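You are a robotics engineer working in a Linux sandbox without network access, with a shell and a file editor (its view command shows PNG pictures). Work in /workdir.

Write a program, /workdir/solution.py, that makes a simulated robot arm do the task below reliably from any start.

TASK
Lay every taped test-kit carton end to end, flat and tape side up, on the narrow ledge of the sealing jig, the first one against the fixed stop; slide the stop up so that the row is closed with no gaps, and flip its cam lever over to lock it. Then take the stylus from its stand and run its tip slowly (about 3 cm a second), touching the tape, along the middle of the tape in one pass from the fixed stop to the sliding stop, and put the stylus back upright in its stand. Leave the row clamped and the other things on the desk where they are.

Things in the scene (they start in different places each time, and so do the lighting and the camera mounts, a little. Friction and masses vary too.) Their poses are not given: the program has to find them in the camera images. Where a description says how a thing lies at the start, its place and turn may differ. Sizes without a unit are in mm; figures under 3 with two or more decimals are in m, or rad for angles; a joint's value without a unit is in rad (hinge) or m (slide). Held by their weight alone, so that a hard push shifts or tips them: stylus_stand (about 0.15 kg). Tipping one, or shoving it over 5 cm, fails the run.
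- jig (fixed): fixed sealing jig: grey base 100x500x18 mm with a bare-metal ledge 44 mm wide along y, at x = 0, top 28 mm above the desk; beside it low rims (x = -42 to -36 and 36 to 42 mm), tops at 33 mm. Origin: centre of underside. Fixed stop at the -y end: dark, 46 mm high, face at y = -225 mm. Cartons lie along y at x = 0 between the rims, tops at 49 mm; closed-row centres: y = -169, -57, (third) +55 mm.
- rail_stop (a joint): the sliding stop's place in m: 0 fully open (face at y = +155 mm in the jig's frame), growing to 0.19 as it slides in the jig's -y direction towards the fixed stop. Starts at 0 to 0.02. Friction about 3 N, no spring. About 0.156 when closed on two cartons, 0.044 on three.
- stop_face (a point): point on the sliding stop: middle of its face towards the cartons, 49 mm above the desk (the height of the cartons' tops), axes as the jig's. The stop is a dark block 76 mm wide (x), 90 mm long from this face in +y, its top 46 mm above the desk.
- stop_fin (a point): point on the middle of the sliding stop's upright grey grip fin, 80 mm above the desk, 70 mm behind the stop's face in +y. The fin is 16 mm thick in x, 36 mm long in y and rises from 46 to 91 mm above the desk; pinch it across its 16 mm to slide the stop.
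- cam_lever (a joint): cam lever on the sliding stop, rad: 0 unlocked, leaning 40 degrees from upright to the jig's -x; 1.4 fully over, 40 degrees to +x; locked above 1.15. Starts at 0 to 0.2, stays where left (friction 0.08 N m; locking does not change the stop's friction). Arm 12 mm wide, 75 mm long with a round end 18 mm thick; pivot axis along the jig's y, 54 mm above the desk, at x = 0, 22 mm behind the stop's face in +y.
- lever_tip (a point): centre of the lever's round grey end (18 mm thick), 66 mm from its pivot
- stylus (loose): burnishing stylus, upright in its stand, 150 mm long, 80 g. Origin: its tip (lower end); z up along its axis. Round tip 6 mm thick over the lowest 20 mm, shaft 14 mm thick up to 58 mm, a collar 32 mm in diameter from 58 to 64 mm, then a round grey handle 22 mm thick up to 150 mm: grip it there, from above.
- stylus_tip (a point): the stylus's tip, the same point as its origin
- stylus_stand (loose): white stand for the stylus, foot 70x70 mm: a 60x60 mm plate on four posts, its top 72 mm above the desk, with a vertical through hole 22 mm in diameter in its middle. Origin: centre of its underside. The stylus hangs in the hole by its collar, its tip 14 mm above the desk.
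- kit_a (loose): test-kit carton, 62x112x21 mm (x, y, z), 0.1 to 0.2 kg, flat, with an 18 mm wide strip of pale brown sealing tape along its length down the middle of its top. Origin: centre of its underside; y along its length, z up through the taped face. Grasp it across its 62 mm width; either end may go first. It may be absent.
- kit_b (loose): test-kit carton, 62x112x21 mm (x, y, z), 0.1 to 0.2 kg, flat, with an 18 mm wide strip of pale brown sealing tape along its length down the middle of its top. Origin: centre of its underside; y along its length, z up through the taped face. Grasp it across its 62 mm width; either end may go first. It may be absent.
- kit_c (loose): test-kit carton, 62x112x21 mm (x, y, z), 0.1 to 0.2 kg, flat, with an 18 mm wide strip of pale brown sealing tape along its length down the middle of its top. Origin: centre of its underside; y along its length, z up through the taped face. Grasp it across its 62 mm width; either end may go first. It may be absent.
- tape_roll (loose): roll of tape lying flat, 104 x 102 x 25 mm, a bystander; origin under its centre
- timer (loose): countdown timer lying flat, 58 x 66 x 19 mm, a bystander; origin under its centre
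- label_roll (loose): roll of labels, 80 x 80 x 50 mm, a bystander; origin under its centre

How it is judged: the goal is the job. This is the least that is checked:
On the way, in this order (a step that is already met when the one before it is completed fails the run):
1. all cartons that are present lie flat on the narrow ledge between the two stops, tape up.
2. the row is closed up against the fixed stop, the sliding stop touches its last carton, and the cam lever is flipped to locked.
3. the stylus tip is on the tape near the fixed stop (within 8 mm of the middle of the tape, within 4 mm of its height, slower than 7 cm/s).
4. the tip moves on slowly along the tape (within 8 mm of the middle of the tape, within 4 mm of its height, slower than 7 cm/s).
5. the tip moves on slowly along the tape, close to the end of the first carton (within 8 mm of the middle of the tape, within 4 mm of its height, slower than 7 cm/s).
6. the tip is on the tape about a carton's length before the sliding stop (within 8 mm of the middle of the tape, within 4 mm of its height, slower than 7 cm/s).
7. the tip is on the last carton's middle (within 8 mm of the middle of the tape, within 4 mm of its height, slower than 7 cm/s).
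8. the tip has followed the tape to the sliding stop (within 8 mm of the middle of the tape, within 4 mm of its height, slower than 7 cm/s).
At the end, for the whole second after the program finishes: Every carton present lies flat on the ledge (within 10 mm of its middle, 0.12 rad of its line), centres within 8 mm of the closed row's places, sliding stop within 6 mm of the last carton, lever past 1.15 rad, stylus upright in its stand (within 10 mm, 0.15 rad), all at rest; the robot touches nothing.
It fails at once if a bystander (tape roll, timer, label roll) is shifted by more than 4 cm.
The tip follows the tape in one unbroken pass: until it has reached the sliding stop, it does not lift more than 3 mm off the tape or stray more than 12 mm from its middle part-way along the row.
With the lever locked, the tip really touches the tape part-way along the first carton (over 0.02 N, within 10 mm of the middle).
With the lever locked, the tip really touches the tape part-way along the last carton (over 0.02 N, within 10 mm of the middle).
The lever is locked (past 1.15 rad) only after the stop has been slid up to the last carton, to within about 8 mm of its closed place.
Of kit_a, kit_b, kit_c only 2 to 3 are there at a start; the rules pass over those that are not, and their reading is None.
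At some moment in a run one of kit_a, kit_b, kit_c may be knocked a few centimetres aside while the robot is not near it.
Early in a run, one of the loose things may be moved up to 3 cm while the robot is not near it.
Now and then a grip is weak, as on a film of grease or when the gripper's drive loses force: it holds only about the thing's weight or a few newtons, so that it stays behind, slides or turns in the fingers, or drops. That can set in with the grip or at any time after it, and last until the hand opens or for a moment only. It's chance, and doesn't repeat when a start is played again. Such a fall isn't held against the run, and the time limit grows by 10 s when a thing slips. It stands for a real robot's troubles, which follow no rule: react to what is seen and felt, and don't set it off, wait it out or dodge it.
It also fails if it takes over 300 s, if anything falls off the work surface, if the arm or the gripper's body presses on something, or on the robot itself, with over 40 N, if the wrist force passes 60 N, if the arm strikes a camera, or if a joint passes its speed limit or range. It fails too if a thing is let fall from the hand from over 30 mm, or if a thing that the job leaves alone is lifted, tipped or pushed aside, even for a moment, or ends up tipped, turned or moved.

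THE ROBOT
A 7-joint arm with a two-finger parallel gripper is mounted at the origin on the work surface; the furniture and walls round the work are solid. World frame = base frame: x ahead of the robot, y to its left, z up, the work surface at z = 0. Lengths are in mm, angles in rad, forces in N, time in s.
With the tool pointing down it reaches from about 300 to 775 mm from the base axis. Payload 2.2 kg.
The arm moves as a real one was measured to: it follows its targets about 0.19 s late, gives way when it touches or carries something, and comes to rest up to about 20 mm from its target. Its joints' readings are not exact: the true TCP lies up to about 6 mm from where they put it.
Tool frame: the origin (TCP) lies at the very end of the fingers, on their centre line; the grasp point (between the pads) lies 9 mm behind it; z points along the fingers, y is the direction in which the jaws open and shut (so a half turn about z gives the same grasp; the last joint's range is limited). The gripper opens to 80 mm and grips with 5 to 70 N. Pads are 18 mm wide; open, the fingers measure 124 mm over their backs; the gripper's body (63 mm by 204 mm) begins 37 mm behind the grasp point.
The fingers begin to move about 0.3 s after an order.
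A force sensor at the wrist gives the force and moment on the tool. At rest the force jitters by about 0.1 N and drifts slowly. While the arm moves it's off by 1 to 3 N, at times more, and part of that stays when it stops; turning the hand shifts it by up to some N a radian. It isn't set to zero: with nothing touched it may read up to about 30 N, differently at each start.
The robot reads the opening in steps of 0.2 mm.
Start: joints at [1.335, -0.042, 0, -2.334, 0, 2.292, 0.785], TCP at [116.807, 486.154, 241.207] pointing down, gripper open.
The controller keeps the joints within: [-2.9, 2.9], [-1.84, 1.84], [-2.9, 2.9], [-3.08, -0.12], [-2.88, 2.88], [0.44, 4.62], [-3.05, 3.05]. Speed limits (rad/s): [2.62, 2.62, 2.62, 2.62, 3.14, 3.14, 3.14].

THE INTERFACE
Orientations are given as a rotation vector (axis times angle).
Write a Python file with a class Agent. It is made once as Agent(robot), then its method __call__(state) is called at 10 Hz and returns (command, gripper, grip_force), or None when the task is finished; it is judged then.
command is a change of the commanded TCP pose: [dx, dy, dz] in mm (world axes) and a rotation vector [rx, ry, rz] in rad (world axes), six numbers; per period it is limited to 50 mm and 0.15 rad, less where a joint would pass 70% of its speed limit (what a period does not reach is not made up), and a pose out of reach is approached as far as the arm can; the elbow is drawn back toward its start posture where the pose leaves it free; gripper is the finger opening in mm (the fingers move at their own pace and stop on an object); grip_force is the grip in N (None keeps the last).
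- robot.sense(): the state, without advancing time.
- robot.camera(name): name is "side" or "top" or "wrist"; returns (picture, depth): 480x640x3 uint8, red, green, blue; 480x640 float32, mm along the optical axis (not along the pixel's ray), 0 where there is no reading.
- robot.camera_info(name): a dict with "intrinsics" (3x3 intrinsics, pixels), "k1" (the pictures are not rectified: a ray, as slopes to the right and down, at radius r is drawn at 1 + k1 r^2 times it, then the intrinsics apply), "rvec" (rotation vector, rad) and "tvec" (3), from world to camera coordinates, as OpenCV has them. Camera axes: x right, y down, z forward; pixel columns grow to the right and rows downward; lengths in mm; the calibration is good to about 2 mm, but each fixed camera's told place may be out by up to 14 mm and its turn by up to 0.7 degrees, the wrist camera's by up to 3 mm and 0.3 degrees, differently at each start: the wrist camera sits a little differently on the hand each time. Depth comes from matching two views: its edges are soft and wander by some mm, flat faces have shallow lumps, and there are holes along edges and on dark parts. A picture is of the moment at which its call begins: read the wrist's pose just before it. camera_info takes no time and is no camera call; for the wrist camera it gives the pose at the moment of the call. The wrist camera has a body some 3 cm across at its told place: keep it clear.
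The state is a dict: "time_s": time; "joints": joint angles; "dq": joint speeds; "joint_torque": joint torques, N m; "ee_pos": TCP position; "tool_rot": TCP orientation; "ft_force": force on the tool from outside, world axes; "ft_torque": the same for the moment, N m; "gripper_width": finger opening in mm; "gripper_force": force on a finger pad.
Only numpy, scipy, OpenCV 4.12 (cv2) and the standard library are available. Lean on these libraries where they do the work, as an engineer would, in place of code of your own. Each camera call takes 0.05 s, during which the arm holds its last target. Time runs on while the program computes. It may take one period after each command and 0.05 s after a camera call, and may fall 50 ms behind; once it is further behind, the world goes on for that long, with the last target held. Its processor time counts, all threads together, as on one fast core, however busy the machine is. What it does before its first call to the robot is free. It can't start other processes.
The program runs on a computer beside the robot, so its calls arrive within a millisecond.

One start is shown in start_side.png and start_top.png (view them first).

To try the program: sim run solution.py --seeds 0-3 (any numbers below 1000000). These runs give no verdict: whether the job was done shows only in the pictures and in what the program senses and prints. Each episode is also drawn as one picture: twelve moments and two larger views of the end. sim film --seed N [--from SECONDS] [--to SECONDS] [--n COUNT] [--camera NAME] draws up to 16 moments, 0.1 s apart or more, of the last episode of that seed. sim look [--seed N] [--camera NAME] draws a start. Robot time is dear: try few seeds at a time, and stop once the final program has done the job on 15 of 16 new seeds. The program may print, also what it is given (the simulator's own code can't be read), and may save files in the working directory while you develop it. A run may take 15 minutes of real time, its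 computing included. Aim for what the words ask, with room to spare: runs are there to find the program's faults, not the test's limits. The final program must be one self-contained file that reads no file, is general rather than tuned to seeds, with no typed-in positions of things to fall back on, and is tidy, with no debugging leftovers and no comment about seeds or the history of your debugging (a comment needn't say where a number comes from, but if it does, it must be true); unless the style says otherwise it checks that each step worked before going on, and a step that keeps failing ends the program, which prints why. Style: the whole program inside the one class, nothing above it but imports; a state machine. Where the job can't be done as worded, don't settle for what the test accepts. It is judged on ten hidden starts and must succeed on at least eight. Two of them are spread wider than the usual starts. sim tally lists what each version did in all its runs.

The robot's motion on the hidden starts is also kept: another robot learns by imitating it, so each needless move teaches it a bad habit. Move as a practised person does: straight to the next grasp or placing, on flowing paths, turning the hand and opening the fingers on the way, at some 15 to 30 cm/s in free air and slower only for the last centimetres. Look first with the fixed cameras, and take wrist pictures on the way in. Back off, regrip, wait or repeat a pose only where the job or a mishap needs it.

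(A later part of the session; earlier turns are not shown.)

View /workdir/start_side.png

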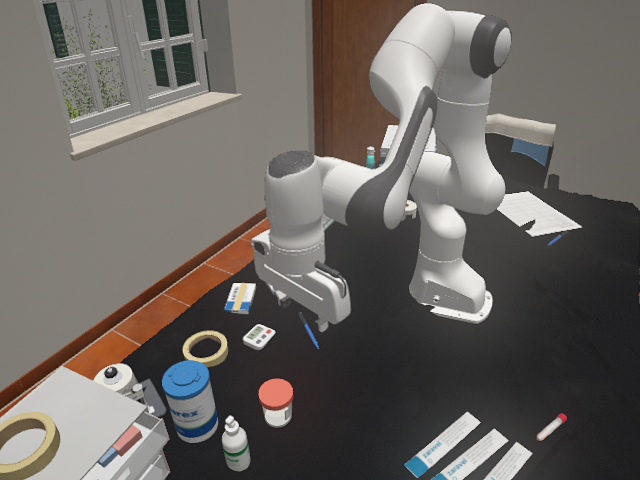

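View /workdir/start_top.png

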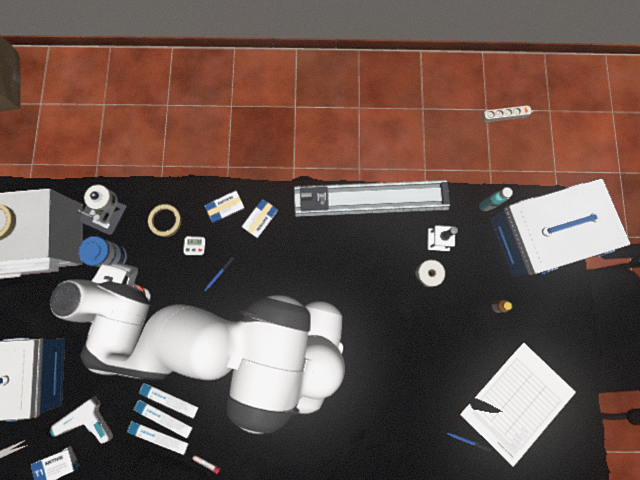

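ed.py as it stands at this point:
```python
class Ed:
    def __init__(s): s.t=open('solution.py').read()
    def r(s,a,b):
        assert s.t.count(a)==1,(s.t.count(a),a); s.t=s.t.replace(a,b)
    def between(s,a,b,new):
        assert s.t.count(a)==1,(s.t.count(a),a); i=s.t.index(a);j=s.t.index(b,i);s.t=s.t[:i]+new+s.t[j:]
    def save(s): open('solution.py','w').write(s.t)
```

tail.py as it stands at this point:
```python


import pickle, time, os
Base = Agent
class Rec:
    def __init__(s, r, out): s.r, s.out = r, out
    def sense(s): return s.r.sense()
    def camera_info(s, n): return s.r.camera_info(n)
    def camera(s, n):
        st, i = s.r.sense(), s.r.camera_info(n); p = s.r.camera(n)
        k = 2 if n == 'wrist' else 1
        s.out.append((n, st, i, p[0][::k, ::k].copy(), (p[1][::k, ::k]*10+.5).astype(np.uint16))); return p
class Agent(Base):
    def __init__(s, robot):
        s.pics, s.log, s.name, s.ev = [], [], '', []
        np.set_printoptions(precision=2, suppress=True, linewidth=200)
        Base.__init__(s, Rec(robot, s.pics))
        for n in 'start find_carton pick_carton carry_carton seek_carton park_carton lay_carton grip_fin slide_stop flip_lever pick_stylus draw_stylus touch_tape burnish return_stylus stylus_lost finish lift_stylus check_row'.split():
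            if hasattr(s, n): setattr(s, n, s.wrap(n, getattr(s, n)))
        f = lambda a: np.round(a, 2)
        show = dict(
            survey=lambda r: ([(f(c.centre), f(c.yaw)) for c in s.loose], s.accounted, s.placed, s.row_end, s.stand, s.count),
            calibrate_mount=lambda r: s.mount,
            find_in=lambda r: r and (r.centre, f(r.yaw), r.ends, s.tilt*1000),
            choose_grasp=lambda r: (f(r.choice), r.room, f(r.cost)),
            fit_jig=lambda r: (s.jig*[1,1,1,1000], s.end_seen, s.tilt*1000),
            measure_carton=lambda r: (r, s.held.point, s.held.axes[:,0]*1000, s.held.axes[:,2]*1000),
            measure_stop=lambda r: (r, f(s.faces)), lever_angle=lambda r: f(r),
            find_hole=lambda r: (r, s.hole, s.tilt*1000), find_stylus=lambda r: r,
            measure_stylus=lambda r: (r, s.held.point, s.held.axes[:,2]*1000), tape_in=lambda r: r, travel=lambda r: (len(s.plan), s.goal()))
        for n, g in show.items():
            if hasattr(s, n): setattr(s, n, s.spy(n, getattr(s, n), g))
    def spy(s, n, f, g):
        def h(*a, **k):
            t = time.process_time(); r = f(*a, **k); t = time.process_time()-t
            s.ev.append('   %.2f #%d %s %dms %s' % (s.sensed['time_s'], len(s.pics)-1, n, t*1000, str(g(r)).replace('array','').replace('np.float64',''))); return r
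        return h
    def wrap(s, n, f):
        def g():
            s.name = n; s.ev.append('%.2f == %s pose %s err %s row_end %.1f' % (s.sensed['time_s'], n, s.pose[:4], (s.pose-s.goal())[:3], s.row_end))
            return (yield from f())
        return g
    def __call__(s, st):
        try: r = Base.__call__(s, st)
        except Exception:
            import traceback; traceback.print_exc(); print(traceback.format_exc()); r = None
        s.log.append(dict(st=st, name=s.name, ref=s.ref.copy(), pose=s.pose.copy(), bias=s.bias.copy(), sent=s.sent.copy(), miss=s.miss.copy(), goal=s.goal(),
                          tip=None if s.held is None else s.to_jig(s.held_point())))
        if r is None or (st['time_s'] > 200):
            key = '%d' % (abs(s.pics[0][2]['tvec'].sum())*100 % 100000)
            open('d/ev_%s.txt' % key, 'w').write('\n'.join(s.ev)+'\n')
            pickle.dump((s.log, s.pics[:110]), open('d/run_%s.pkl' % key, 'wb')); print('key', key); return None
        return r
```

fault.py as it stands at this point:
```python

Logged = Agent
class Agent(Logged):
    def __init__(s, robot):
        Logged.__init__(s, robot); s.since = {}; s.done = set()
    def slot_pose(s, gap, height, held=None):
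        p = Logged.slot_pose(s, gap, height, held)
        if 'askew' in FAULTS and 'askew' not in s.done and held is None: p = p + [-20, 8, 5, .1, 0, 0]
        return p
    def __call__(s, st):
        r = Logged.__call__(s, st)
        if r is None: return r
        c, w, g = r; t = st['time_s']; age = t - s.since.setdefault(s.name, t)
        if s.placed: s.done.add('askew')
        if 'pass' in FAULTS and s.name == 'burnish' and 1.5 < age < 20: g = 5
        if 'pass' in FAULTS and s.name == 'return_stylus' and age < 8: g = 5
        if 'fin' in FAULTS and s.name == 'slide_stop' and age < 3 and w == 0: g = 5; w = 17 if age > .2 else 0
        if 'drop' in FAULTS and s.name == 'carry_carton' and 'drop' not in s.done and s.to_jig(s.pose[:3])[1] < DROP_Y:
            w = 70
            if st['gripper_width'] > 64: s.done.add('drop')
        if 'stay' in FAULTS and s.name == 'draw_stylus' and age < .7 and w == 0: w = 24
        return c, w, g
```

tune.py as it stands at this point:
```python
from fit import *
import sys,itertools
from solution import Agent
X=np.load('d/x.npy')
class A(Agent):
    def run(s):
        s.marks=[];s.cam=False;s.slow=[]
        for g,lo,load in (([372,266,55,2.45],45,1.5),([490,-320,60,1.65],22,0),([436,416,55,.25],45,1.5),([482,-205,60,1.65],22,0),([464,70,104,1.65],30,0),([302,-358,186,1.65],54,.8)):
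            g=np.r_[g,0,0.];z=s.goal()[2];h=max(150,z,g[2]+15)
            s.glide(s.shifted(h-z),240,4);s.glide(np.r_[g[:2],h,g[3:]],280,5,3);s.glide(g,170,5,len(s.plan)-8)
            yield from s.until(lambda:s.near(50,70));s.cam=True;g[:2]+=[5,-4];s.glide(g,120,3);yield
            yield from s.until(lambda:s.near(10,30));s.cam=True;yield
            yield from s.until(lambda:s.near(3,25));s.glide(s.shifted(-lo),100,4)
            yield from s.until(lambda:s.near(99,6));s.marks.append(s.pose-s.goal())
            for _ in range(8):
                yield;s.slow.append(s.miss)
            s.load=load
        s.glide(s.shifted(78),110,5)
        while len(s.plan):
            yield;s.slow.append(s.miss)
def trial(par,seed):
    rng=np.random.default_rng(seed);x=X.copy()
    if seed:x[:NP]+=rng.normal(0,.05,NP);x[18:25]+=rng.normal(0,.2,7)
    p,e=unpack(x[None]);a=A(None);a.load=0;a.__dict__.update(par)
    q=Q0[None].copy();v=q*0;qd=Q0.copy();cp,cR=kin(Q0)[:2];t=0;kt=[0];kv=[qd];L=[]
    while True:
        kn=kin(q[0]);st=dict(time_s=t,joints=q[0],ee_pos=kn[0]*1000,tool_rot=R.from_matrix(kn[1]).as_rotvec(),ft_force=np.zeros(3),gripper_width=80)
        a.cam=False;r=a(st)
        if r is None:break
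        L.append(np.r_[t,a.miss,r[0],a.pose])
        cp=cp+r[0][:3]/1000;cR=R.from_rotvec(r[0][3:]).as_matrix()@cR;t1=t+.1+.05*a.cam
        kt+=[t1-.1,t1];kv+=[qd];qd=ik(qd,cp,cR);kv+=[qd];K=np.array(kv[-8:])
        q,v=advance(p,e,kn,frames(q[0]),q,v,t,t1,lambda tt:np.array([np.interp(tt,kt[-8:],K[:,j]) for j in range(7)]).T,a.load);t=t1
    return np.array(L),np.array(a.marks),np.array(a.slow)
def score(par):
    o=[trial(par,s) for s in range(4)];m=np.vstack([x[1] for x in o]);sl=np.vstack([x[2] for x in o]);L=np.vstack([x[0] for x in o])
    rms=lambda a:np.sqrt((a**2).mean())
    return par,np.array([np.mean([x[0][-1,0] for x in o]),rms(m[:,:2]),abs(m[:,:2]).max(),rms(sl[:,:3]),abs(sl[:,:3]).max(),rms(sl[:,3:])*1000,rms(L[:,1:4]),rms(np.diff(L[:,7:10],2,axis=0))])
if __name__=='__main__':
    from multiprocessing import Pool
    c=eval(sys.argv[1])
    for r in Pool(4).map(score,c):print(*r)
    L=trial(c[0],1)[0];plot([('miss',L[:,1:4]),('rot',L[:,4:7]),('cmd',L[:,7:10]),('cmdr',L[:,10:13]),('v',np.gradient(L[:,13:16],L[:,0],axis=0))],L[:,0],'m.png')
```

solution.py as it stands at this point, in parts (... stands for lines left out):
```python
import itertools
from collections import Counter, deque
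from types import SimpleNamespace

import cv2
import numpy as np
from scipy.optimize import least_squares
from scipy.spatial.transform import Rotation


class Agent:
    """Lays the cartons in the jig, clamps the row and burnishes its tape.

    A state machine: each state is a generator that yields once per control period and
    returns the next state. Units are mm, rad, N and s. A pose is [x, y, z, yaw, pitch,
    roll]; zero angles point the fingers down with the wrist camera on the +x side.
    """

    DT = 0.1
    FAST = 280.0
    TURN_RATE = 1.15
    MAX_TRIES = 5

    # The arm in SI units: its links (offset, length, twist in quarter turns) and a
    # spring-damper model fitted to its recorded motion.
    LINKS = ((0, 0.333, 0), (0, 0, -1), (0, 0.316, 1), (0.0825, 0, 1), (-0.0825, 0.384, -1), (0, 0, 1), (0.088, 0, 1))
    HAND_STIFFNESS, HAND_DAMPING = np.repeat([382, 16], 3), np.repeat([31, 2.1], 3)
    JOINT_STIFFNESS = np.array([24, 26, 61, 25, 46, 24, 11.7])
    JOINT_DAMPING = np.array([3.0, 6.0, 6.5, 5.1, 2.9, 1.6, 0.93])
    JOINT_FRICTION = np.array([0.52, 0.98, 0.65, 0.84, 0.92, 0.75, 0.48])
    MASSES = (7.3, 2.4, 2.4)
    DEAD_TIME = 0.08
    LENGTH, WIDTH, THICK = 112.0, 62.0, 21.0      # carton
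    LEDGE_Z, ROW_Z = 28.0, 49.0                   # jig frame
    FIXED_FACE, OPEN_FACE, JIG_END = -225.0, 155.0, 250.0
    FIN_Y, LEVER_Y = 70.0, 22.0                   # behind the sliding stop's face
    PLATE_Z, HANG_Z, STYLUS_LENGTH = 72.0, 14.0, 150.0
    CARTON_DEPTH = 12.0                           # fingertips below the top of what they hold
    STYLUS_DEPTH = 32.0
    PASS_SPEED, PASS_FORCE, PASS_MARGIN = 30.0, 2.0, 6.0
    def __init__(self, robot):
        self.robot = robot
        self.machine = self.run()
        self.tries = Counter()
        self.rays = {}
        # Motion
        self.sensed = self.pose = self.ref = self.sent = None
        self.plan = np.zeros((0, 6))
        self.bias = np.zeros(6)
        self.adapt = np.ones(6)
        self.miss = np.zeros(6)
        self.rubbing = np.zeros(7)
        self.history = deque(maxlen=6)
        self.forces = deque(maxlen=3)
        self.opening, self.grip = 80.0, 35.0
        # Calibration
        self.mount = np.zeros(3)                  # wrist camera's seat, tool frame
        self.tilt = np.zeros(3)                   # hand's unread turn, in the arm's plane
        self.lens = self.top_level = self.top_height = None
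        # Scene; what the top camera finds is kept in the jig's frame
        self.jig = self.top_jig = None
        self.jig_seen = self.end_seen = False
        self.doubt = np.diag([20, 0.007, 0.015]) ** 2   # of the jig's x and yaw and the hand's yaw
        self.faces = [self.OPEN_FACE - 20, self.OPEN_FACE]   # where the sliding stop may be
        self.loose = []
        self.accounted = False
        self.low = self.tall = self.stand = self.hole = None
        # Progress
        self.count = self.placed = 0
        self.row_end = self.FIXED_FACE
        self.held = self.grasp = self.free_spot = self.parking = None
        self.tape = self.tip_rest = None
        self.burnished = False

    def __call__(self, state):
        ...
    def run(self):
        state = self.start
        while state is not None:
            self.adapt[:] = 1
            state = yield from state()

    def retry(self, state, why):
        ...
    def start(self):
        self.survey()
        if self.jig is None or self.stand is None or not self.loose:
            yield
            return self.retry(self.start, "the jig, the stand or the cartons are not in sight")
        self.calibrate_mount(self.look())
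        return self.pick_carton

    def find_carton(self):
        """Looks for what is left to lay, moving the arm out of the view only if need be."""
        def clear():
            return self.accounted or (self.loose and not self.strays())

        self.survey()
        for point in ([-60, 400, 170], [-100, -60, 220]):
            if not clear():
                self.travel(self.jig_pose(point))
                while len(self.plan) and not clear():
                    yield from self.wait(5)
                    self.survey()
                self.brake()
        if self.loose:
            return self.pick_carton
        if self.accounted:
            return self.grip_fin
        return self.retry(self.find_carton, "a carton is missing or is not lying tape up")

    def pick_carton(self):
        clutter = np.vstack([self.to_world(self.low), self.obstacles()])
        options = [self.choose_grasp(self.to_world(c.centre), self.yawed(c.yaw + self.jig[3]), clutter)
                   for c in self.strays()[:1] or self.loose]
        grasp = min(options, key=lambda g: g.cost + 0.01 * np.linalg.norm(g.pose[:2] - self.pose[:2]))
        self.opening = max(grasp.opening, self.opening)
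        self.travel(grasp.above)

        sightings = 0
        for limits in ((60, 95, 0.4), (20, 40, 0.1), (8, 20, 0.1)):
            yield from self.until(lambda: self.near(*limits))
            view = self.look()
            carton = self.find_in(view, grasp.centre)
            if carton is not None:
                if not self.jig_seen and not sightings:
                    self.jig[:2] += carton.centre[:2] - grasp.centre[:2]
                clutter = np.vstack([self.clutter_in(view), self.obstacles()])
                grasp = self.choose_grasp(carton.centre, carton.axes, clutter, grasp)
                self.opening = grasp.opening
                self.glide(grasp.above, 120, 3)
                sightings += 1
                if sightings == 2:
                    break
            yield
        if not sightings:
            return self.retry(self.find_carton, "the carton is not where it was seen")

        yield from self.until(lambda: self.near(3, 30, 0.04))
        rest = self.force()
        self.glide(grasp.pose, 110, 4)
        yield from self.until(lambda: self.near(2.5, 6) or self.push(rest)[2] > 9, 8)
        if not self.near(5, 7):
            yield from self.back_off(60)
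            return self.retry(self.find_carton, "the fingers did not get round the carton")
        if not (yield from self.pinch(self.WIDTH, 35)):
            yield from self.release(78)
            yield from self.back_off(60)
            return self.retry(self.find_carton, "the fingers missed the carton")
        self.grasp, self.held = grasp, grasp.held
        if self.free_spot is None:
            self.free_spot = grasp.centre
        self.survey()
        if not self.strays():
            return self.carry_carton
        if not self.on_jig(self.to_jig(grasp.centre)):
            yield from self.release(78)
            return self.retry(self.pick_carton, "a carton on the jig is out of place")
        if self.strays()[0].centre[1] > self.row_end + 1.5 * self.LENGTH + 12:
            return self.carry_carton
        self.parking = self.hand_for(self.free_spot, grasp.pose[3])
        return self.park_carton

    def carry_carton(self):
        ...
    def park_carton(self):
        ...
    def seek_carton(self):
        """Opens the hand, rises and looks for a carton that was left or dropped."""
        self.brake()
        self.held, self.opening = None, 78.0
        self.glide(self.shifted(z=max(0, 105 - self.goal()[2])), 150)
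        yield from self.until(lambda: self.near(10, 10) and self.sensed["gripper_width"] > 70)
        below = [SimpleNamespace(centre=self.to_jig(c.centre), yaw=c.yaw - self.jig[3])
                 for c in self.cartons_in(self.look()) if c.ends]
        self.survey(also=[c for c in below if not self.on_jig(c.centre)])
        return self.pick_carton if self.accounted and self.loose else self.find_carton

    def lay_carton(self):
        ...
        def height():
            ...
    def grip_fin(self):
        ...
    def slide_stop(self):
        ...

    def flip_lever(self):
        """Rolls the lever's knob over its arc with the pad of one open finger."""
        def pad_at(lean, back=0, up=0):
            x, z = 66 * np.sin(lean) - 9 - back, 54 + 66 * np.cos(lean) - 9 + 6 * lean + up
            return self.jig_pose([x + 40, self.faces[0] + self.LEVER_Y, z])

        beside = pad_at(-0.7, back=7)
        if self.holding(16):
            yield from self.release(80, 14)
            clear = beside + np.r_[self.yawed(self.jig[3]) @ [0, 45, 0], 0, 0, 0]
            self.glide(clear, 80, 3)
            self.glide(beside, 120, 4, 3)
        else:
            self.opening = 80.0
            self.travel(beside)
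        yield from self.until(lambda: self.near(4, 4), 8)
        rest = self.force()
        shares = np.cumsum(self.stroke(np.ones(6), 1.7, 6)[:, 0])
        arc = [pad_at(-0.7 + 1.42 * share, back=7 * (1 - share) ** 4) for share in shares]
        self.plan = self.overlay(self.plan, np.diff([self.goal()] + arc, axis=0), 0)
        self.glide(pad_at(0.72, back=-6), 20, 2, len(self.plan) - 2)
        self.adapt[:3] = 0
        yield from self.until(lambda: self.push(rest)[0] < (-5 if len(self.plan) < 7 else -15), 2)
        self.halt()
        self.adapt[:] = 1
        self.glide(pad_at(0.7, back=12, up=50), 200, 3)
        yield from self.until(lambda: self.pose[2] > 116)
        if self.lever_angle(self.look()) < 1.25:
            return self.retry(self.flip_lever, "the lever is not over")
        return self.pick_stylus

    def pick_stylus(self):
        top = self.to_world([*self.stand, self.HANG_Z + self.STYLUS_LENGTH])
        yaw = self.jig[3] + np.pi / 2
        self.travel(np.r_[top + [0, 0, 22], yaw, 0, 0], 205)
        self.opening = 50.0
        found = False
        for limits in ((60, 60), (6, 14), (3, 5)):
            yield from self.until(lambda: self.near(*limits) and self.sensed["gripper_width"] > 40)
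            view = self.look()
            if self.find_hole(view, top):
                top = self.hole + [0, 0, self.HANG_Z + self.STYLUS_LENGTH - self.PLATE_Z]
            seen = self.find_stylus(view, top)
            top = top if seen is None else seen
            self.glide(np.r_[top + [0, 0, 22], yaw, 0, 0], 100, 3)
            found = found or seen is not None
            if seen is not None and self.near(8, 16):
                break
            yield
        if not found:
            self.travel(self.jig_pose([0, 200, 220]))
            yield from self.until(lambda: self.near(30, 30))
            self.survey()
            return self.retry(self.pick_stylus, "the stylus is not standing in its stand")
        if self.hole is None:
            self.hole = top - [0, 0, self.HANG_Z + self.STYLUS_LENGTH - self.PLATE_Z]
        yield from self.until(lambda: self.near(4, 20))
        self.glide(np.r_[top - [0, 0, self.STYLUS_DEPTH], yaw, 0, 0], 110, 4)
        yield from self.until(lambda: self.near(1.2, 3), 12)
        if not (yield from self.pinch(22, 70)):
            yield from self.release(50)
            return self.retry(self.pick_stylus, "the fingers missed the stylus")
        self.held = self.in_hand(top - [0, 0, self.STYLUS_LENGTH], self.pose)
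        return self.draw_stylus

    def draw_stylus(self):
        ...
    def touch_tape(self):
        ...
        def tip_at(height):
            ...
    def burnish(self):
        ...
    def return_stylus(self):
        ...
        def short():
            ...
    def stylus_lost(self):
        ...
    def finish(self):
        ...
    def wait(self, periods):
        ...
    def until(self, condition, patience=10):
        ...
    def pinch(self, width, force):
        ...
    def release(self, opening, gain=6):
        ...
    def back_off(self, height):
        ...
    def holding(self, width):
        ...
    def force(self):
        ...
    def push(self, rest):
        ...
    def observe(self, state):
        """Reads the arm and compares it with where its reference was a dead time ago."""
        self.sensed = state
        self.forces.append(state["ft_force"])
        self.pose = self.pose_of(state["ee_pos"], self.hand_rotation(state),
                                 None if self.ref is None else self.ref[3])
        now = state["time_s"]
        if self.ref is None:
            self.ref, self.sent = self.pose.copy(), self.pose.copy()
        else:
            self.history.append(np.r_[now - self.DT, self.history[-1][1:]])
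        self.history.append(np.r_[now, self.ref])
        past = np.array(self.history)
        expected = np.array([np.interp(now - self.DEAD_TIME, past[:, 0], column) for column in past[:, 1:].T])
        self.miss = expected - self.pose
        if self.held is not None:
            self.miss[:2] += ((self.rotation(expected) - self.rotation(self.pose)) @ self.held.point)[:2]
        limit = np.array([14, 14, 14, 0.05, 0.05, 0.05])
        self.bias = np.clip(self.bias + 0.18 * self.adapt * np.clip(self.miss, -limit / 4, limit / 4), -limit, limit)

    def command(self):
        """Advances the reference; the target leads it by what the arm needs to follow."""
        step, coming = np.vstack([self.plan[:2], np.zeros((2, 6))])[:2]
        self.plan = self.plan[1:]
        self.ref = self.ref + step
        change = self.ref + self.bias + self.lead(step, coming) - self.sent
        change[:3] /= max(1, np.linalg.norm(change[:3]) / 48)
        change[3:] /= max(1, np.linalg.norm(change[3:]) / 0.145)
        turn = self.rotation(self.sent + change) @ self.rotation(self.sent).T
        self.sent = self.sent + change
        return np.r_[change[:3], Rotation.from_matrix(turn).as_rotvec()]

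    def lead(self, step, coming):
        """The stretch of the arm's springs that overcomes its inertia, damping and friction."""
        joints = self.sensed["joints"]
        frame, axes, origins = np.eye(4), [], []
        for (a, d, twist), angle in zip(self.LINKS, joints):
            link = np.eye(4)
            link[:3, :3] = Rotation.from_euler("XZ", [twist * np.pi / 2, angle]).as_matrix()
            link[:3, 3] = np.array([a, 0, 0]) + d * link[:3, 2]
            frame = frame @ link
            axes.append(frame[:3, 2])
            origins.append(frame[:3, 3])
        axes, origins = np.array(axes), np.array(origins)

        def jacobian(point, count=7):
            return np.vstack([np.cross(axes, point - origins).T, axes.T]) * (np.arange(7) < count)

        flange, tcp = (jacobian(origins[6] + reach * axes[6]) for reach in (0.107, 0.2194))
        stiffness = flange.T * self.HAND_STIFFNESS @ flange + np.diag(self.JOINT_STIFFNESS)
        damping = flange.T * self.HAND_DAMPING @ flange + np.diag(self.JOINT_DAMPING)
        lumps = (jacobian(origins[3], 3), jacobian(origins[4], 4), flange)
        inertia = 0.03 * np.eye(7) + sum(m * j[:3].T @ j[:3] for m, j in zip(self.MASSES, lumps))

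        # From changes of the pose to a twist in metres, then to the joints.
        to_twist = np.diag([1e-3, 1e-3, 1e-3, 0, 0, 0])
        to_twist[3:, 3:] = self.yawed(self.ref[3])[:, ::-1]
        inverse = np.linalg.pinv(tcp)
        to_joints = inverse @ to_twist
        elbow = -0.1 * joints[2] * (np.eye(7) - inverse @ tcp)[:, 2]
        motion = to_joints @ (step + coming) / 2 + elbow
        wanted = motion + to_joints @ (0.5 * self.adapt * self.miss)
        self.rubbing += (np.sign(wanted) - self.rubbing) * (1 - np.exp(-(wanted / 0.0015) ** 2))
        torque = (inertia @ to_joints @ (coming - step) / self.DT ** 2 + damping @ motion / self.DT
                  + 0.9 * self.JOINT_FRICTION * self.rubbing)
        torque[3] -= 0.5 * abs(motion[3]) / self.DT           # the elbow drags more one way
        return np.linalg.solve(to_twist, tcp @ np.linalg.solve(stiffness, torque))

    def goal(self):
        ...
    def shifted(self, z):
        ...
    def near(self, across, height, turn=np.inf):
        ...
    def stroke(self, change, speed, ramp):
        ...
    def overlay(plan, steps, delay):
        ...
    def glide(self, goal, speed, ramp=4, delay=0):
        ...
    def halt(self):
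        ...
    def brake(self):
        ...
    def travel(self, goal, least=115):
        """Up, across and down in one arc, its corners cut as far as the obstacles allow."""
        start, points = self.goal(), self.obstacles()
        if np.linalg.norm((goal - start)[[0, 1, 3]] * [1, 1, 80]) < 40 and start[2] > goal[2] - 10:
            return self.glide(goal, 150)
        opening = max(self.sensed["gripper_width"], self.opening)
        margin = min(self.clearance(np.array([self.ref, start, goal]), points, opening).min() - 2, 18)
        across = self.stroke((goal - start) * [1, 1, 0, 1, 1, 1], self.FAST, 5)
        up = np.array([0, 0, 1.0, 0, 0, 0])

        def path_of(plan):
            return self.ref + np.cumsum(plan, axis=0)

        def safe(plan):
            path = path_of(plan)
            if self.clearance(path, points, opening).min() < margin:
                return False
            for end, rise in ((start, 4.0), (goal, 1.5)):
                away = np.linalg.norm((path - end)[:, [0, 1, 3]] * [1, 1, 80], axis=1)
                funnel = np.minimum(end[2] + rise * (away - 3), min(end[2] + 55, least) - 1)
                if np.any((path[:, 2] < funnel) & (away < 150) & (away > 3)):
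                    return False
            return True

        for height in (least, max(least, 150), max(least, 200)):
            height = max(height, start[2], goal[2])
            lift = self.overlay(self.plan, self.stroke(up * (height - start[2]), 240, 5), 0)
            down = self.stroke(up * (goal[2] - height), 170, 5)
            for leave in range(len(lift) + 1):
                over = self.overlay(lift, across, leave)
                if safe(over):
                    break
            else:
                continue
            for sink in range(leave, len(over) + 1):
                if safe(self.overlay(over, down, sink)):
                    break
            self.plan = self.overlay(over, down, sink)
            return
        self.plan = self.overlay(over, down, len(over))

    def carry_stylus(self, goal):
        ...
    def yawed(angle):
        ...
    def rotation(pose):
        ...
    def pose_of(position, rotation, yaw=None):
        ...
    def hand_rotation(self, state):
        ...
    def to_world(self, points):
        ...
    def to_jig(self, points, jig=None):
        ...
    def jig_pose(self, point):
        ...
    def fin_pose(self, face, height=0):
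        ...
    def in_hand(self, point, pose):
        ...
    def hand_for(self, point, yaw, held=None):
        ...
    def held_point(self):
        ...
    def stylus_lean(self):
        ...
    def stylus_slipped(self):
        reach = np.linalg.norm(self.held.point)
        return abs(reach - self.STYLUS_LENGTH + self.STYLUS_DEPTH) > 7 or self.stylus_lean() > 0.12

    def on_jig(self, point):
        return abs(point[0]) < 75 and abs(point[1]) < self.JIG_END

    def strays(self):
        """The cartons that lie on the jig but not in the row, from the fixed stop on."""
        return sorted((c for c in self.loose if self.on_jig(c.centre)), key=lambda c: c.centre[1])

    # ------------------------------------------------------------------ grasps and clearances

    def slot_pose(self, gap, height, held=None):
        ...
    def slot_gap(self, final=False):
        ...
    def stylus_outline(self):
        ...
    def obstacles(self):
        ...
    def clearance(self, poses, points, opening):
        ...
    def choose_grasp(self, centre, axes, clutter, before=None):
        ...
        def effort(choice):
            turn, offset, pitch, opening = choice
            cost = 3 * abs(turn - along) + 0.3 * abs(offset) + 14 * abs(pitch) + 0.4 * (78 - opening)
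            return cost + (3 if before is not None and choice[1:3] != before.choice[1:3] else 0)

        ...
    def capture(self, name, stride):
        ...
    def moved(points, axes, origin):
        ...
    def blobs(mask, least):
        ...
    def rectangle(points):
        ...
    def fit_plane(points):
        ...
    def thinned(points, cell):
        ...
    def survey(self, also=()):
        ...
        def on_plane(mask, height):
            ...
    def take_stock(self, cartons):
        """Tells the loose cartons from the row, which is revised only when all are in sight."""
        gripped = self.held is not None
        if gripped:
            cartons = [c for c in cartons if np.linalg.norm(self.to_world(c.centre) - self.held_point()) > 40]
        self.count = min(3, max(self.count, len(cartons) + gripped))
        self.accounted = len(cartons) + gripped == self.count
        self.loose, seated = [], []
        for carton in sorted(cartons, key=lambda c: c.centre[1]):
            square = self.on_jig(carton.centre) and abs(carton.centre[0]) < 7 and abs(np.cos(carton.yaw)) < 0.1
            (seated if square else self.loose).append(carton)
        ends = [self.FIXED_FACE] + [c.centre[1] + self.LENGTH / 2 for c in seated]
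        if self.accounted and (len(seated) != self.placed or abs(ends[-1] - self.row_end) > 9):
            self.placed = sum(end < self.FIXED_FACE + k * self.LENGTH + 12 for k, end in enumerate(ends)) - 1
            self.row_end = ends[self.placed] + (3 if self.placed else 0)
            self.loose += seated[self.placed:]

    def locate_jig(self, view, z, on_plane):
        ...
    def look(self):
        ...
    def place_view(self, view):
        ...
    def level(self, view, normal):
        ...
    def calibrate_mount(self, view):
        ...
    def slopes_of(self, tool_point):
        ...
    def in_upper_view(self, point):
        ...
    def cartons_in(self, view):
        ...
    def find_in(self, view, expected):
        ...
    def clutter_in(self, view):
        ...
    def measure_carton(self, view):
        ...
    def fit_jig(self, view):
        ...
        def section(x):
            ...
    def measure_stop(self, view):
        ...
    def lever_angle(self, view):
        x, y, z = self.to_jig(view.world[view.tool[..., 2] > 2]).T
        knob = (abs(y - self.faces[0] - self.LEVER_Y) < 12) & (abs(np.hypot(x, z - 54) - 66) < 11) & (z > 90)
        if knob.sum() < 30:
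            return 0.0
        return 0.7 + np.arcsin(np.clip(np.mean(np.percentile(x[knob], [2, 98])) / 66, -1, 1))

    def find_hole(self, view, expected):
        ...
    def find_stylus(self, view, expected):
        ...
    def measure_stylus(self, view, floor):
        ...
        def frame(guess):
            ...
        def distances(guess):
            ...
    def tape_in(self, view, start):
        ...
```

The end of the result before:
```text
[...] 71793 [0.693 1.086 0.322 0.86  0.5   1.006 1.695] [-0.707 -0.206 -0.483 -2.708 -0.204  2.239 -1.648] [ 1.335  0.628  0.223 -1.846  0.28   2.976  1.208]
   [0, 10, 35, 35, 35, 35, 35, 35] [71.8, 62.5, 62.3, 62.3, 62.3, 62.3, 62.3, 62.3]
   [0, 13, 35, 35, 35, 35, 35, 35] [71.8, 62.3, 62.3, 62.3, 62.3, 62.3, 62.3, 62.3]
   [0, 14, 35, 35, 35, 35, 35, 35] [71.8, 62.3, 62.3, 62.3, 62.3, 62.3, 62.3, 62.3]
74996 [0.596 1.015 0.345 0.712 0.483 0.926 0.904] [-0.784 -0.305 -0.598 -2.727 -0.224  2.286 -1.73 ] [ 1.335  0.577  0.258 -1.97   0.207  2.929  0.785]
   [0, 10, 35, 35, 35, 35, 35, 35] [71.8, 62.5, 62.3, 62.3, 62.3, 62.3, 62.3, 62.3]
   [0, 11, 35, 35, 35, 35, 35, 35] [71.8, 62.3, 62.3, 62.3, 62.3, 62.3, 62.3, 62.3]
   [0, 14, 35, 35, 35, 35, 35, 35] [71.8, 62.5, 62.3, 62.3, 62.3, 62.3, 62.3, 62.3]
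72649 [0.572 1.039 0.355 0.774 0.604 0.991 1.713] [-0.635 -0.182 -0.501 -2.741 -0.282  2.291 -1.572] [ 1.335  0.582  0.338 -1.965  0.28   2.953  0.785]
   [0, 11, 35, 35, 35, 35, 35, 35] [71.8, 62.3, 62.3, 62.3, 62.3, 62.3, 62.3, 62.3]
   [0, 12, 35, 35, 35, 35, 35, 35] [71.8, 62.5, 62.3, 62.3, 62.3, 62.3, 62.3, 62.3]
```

```bash
cd /workdir; python3 - <<'E'
from ed import *
e=Ed()
e.between("    def command(self):","        flange, tcp =",'''    def command(self):
        """Advances the reference; the target leads it by what the arm needs to follow."""
        step, coming = np.vstack([self.plan[:2], np.zeros((2, 6))])[:2]
        change = self.ref + step + self.bias + self.lead(step, coming) - self.sent

        # The controller drops what exceeds its limits, so slow down before it has to.
        joints = self.sensed["joints"]
        for ahead in ((self.sent - self.pose) / 2, (self.sent - self.pose + change) / 2, change):
            turns = np.linalg.pinv(self.jacobians(joints)[0]) @ self.to_twist() @ ahead
            joints = joints + turns
        share = 1 / max(1, np.linalg.norm(change[:3]) / 48, np.linalg.norm(change[3:]) / 0.145,
                        np.max(abs(turns) / self.JOINT_SPEEDS) / (0.6 * self.DT))
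        self.ref = self.ref + share * step
        self.plan = np.vstack([(1 - share) * step, self.plan[1:]]) if share < 1 else self.plan[1:]
        turn = self.rotation(self.sent + share * change) @ self.rotation(self.sent).T
        self.sent = self.sent + share * change
        return np.r_[share * change[:3], Rotation.from_matrix(turn).as_rotvec()]

    def to_twist(self):
        """The matrix from small changes of the pose to twists in metres."""
        matrix = np.diag([1e-3, 1e-3, 1e-3, 0, 0, 0])
        matrix[3:, 3:] = self.yawed(self.ref[3])[:, ::-1]
        return matrix

    def jacobians(self, joints):
        """The Jacobians of the TCP, the flange, the wrist and the elbow."""
        offsets, lengths, twists = self.LINKS.T
        links = Rotation.from_euler("XZ", np.c_[twists * np.pi / 2, joints]).as_matrix()
        frame, origin, axes, origins = np.eye(3), np.zeros(3), [], []
        for link, offset, length in zip(links, offsets, lengths):
            origin = origin + frame @ ([offset, 0, 0] + length * link[:, 2])
            frame = frame @ link
            axes.append(frame[:, 2])
            origins.append(origin)
        axes, origins = np.array(axes), np.array(origins)
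        points = ((origin + 0.2194 * axes[6], 7), (origin + 0.107 * axes[6], 7), (origins[4], 4), (origins[3], 3))
        return [np.vstack([np.cross(axes, point - origins).T, axes.T]) * (np.arange(7) < moving)
                for point, moving in points]

    def lead(self, step, coming):
        """The stretch of the arm's springs that overcomes its inertia, damping and friction."""
        joints = self.sensed["joints"]
''')
e.between("        flange, tcp =","        stiffness =","        tcp, flange, wrist, elbow = self.jacobians(joints)\n")
e.between("        lumps = (","        wanted =",'''        inertia = 0.03 * np.eye(7) + sum(m * j[:3].T @ j[:3] for m, j in zip(self.MASSES, (elbow, wrist, flange)))
        inverse = np.linalg.pinv(tcp)
        to_joints = inverse @ self.to_twist()
        elbow_return = -0.1 * joints[2] * (np.eye(7) - inverse @ tcp)[:, 2]
        motion = to_joints @ (step + coming) / 2 + elbow_return
''')
e.r("np.linalg.solve(to_twist,","np.linalg.solve(self.to_twist(),")
e.r("    LINKS = ((0, 0.333, 0), (0, 0, -1), (0, 0.316, 1), (0.0825, 0, 1), (-0.0825, 0.384, -1), (0, 0, 1), (0.088, 0, 1))",
"""    LINKS = np.array([(0, 0.333, 0), (0, 0, -1), (0, 0.316, 1), (0.0825, 0, 1),
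                      (-0.0825, 0.384, -1), (0, 0, 1), (0.088, 0, 1)])
    JOINT_SPEEDS = np.repeat([2.62, 3.14], [4, 3])""")
e.r("""-limit, limit)

""","""-limit, limit)

        # A large, lasting miss with nothing in the way means that part of a command was dropped.
        self.misses.append(self.miss[:3])
        if np.linalg.norm(self.miss[:3]) < 5:
            self.free_force = self.force()
        elif (self.adapt.all() and np.linalg.norm(self.misses, axis=1).min() > 9
              and np.linalg.norm(self.force() - self.free_force) < 4):
            self.sent[:3] -= 0.2 * self.miss[:3]

""")
e.r("        self.forces = deque(maxlen=3)\n","        self.misses = deque(maxlen=4)\n        self.forces = deque(maxlen=3)\n        self.free_force = None\n")
e.r("# hand's unread turn, in the arm's plane","# the turn of the hand that the joints do not report")
e.r("""        if np.linalg.norm((goal - start)[[0, 1, 3]] * [1, 1, 80]) < 40 and start[2] > goal[2] - 10:""",
"""        if np.linalg.norm((goal - start)[[0, 1, 3]] * [1, 1, 80]) < (40 if start[2] > goal[2] - 10 else 10):""")
e.r("""        margin = min(self.clearance(np.array([self.ref, start, goal]), points, opening).min() - 2, 18)
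""","""        up = np.array([0, 0, 1.0, 0, 0, 0])
        upright = [end + up * rise for end in (self.ref, start, goal) for rise in range(0, 200, 10)]
        margin = min(self.clearance(np.array(upright), points, opening).min() - 3, 18)
""")
e.r("""self.FAST, 5)
        up = np.array([0, 0, 1.0, 0, 0, 0])
""","self.FAST, 5)\n")
e.r("240, 5), 0)","220, 5), 0)")
e.r("""            return cost + (3 if""","""            # Fingers that point away from the base bring the wrist near a singularity.
            cost += 60 * max(0, -pitch * np.cos(turn - np.arctan2(centre[1], centre[0])))
            return cost + (3 if""")
e.between("    def find_carton(self):","    def pick_carton",'''    def find_carton(self):
        self.survey()
        return self.pick_carton if self.loose and not self.strays() else self.look_round

    def look_round(self):
        """Moves the arm out of the top camera's way until every carton is in sight."""
        for point in ([-60, 400, 170], [-100, -60, 220]):
            if not self.accounted:
                self.travel(self.jig_pose(point))
                while len(self.plan) and not self.accounted:
                    yield from self.wait(4)
                    self.survey()
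                self.brake()
        if self.loose:
            return self.pick_carton
        if self.accounted:
            return self.grip_fin
        return self.retry(self.look_round, "a carton is missing or is not lying tape up")

''')
e.r("""        self.survey()
        return self.pick_carton if self.loose and not self.strays() else self.look_round
""","""        self.survey()
        return self.pick_carton if self.loose and not self.strays() else self.look_round
        yield
""") if 0 else None
e.r("""            state = yield from state()""","""            result = state()
            state = (yield from result) if inspect.isgenerator(result) else result""")
e.r("import itertools\n","import inspect\nimport itertools\n")
e.r("each state is a generator that yields once per control period and\n    returns the next state.","each state is a method that yields once per control period that it\n    takes and returns the next state.")
e.r("""        self.survey(also=[c for c in below if not self.on_jig(c.centre)])
        return self.pick_carton if self.accounted and self.loose else self.find_carton""","""        self.survey(also=below)
        return self.pick_carton if self.loose and any(c in self.loose for c in below) else self.look_round""".replace("any(c in self.loose for c in below)","any(c is b for c in self.loose for b in below)"))
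e.r("""                 for c in self.cartons_in(self.look()) if c.ends]""","""                 for c in self.cartons_in(self.look()) if c.ends and not self.in_row(self.to_jig(c.centre))]""")
e.r("    def strays(self):",'''    def in_row(self, point):
        return abs(point[0]) < 7 and self.FIXED_FACE < point[1] < self.row_end

    def strays(self):''')
e.r("""        if self.accounted and (len(seated)""","""        if not self.accounted:
            self.loose += [c for c in seated if c.centre[1] > self.row_end + self.LENGTH / 2 + 12]
        elif (len(seated)""")
e.r("elif (len(seated) != self.placed or abs(ends[-1] - self.row_end) > 9):","elif len(seated) != self.placed or abs(ends[-1] - self.row_end) > 9:")
e.r("self.placed = sum(end <","self.placed = sum(bool(end <");e.r("+ 12 for k, end","+ 12) for k, end")
# lever
e.between("        beside = pad_at(-0.7, back=7)","        self.plan = self.overlay(self.plan, np.diff",'''        first = self.lever - 0.7
        beside = pad_at(first, back=7)
        if self.holding(16):
            yield from self.release(80, 14)
            clear = beside + np.r_[self.yawed(self.jig[3]) @ [0, 45, 0], 0, 0, 0]
            self.glide(clear, 80, 3)
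            self.glide(beside, 120, 4, 3)
        else:
            self.glide(np.r_[beside[:2], 145, beside[3:]], 150)
            self.glide(beside, 80, 4, len(self.plan))
        yield from self.until(lambda: self.near(4, 4), 8)
        rest = self.force()
        shares = np.cumsum(self.stroke(np.ones(6), 1.7, 6)[:, 0])
        arc = [pad_at(first + (0.72 - first) * share, back=7 * (1 - share) ** 4) for share in shares]
''')
e.r("""        if self.lever_angle(self.look()) < 1.25:
            return self.retry(self.flip_lever, "the lever is not over")
        return self.pick_stylus
""","""        return self.check_lever

    def check_lever(self):
        angle = self.lever_angle(self.look())
        if angle is not None and angle > 1.25:
            return self.pick_stylus
        if angle is None:
            self.glide(self.jig_pose([0, self.faces[0] + self.LEVER_Y, 170]), 150)
            yield from self.until(lambda: self.near(5, 5))
            return self.retry(self.check_lever, "the lever is not in sight")
        self.lever = max(0, angle)
        yield from self.until(lambda: self.near(10, 10))
        return self.retry(self.flip_lever, "the lever is not over")
""")
e.r("        if knob.sum() < 30:\n            return 0.0","        if knob.sum() < 30:\n            return None")
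e.r("        self.burnished = False\n","        self.lever = 0.0\n        self.burnished = False\n")
# stylus
e.r("""        if not (yield from self.pinch(22, 70)):""","""        if not self.near(4, 6):
            yield from self.back_off(50)
            return self.retry(self.pick_stylus, "the fingers did not get round the stylus")
        if not (yield from self.pinch(22, 70)):""")
e.r("""        reach = np.linalg.norm(self.held.point)
        return abs(reach - self.STYLUS_LENGTH + self.STYLUS_DEPTH) > 7 or self.stylus_lean() > 0.12""",
"""        slide = np.linalg.norm(self.held.point) - self.STYLUS_LENGTH + self.STYLUS_DEPTH
        return abs(slide) > 9 or self.stylus_lean() > 0.12""")
e.save()
s=open('tail.py').read()
s=s.replace("check_row","check_lever look_round").replace("            return (yield from f())","            r = f()\n            return (yield from r) if inspect.isgenerator(r) else r").replace("lever_angle=lambda r: f(r)","lever_angle=lambda r: r")
open('tail.py','w').write(s)
s=open('fault.py').read()
s=s.replace("            if st['gripper_width'] > 64: s.done.add('drop')\n","").replace("        if s.placed:","        if s.name == 'seek_carton': s.done.add('drop')\n        if s.placed:")
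open('fault.py','w').write(s)
s=open('tune.py').read()
s=s.replace("kv+=[qd];qd=ik(qd,cp,cR);","kv+=[qd];q1=ik(qd,cp,cR);ratio=np.max(abs(q1-qd)/np.repeat([.262,.314],[4,3]));a.peak=max(getattr(a,'peak',0),ratio);qd=q1;PEAK[0]=a.peak;").replace("X=np.load","PEAK=[0]\nX=np.load")
open('tune.py','w').write(s)
E
cat > t2.py <<'E'
import tune,time
from tune import *
print(score({}),PEAK)
for g in ([412,146,11,.53,-.3,0],[300,220,10,2.5,0,0],[280,200,10,.3,0,0],[330,150,10,1.5,-.15,0]):
    def run(s):
        s.marks=[];s.slow=[];G=np.array(g,float)
        s.glide(G+[0,0,45,0,0,0],280,5);yield from s.until(lambda:s.near(3,30));s.glide(G,110);yield from s.until(lambda:s.near(3,3));yield from s.wait(5)
        s.glide(s.shifted(140),220,5);s.glide(np.r_[480,-130,150,1.53,g[4],0],280,5,4);yield from s.until(lambda:s.near(3,3))
    A.run=run;t=time.time();L=trial({},0)[0];print(g,PEAK,L[-1,0],abs(L[:,1:4]).max(0),(time.time()-t)/len(L))
E
OMP_NUM_THREADS=1 python3 t2.py
```

```text
({}, array([26.625,  0.911,  2.203,  0.63 ,  2.744,  2.304,  1.811,  5.017])) [np.float64(0.4741761869283432)]
[412, 146, 11, 0.53, -0.3, 0] [np.float64(0.7471957481114664)] 6.999999999999991 [17.041 22.364 23.85 ] 0.004138684608566929
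[300, 220, 10, 2.5, 0, 0] [np.float64(0.5934338422931732)] 5.599999999999996 [ 6.708 15.506 12.081] 0.004120529743663052
[280, 200, 10, 0.3, 0, 0] [np.float64(0.560947074963252)] 5.299999999999997 [6.457 3.272 6.118] 0.0040859513812594945
[330, 150, 10, 1.5, -0.15, 0] [np.float64(0.6164437449892927)] 6.299999999999994 [ 7.916 16.622 23.338] 0.004069175571203232
```

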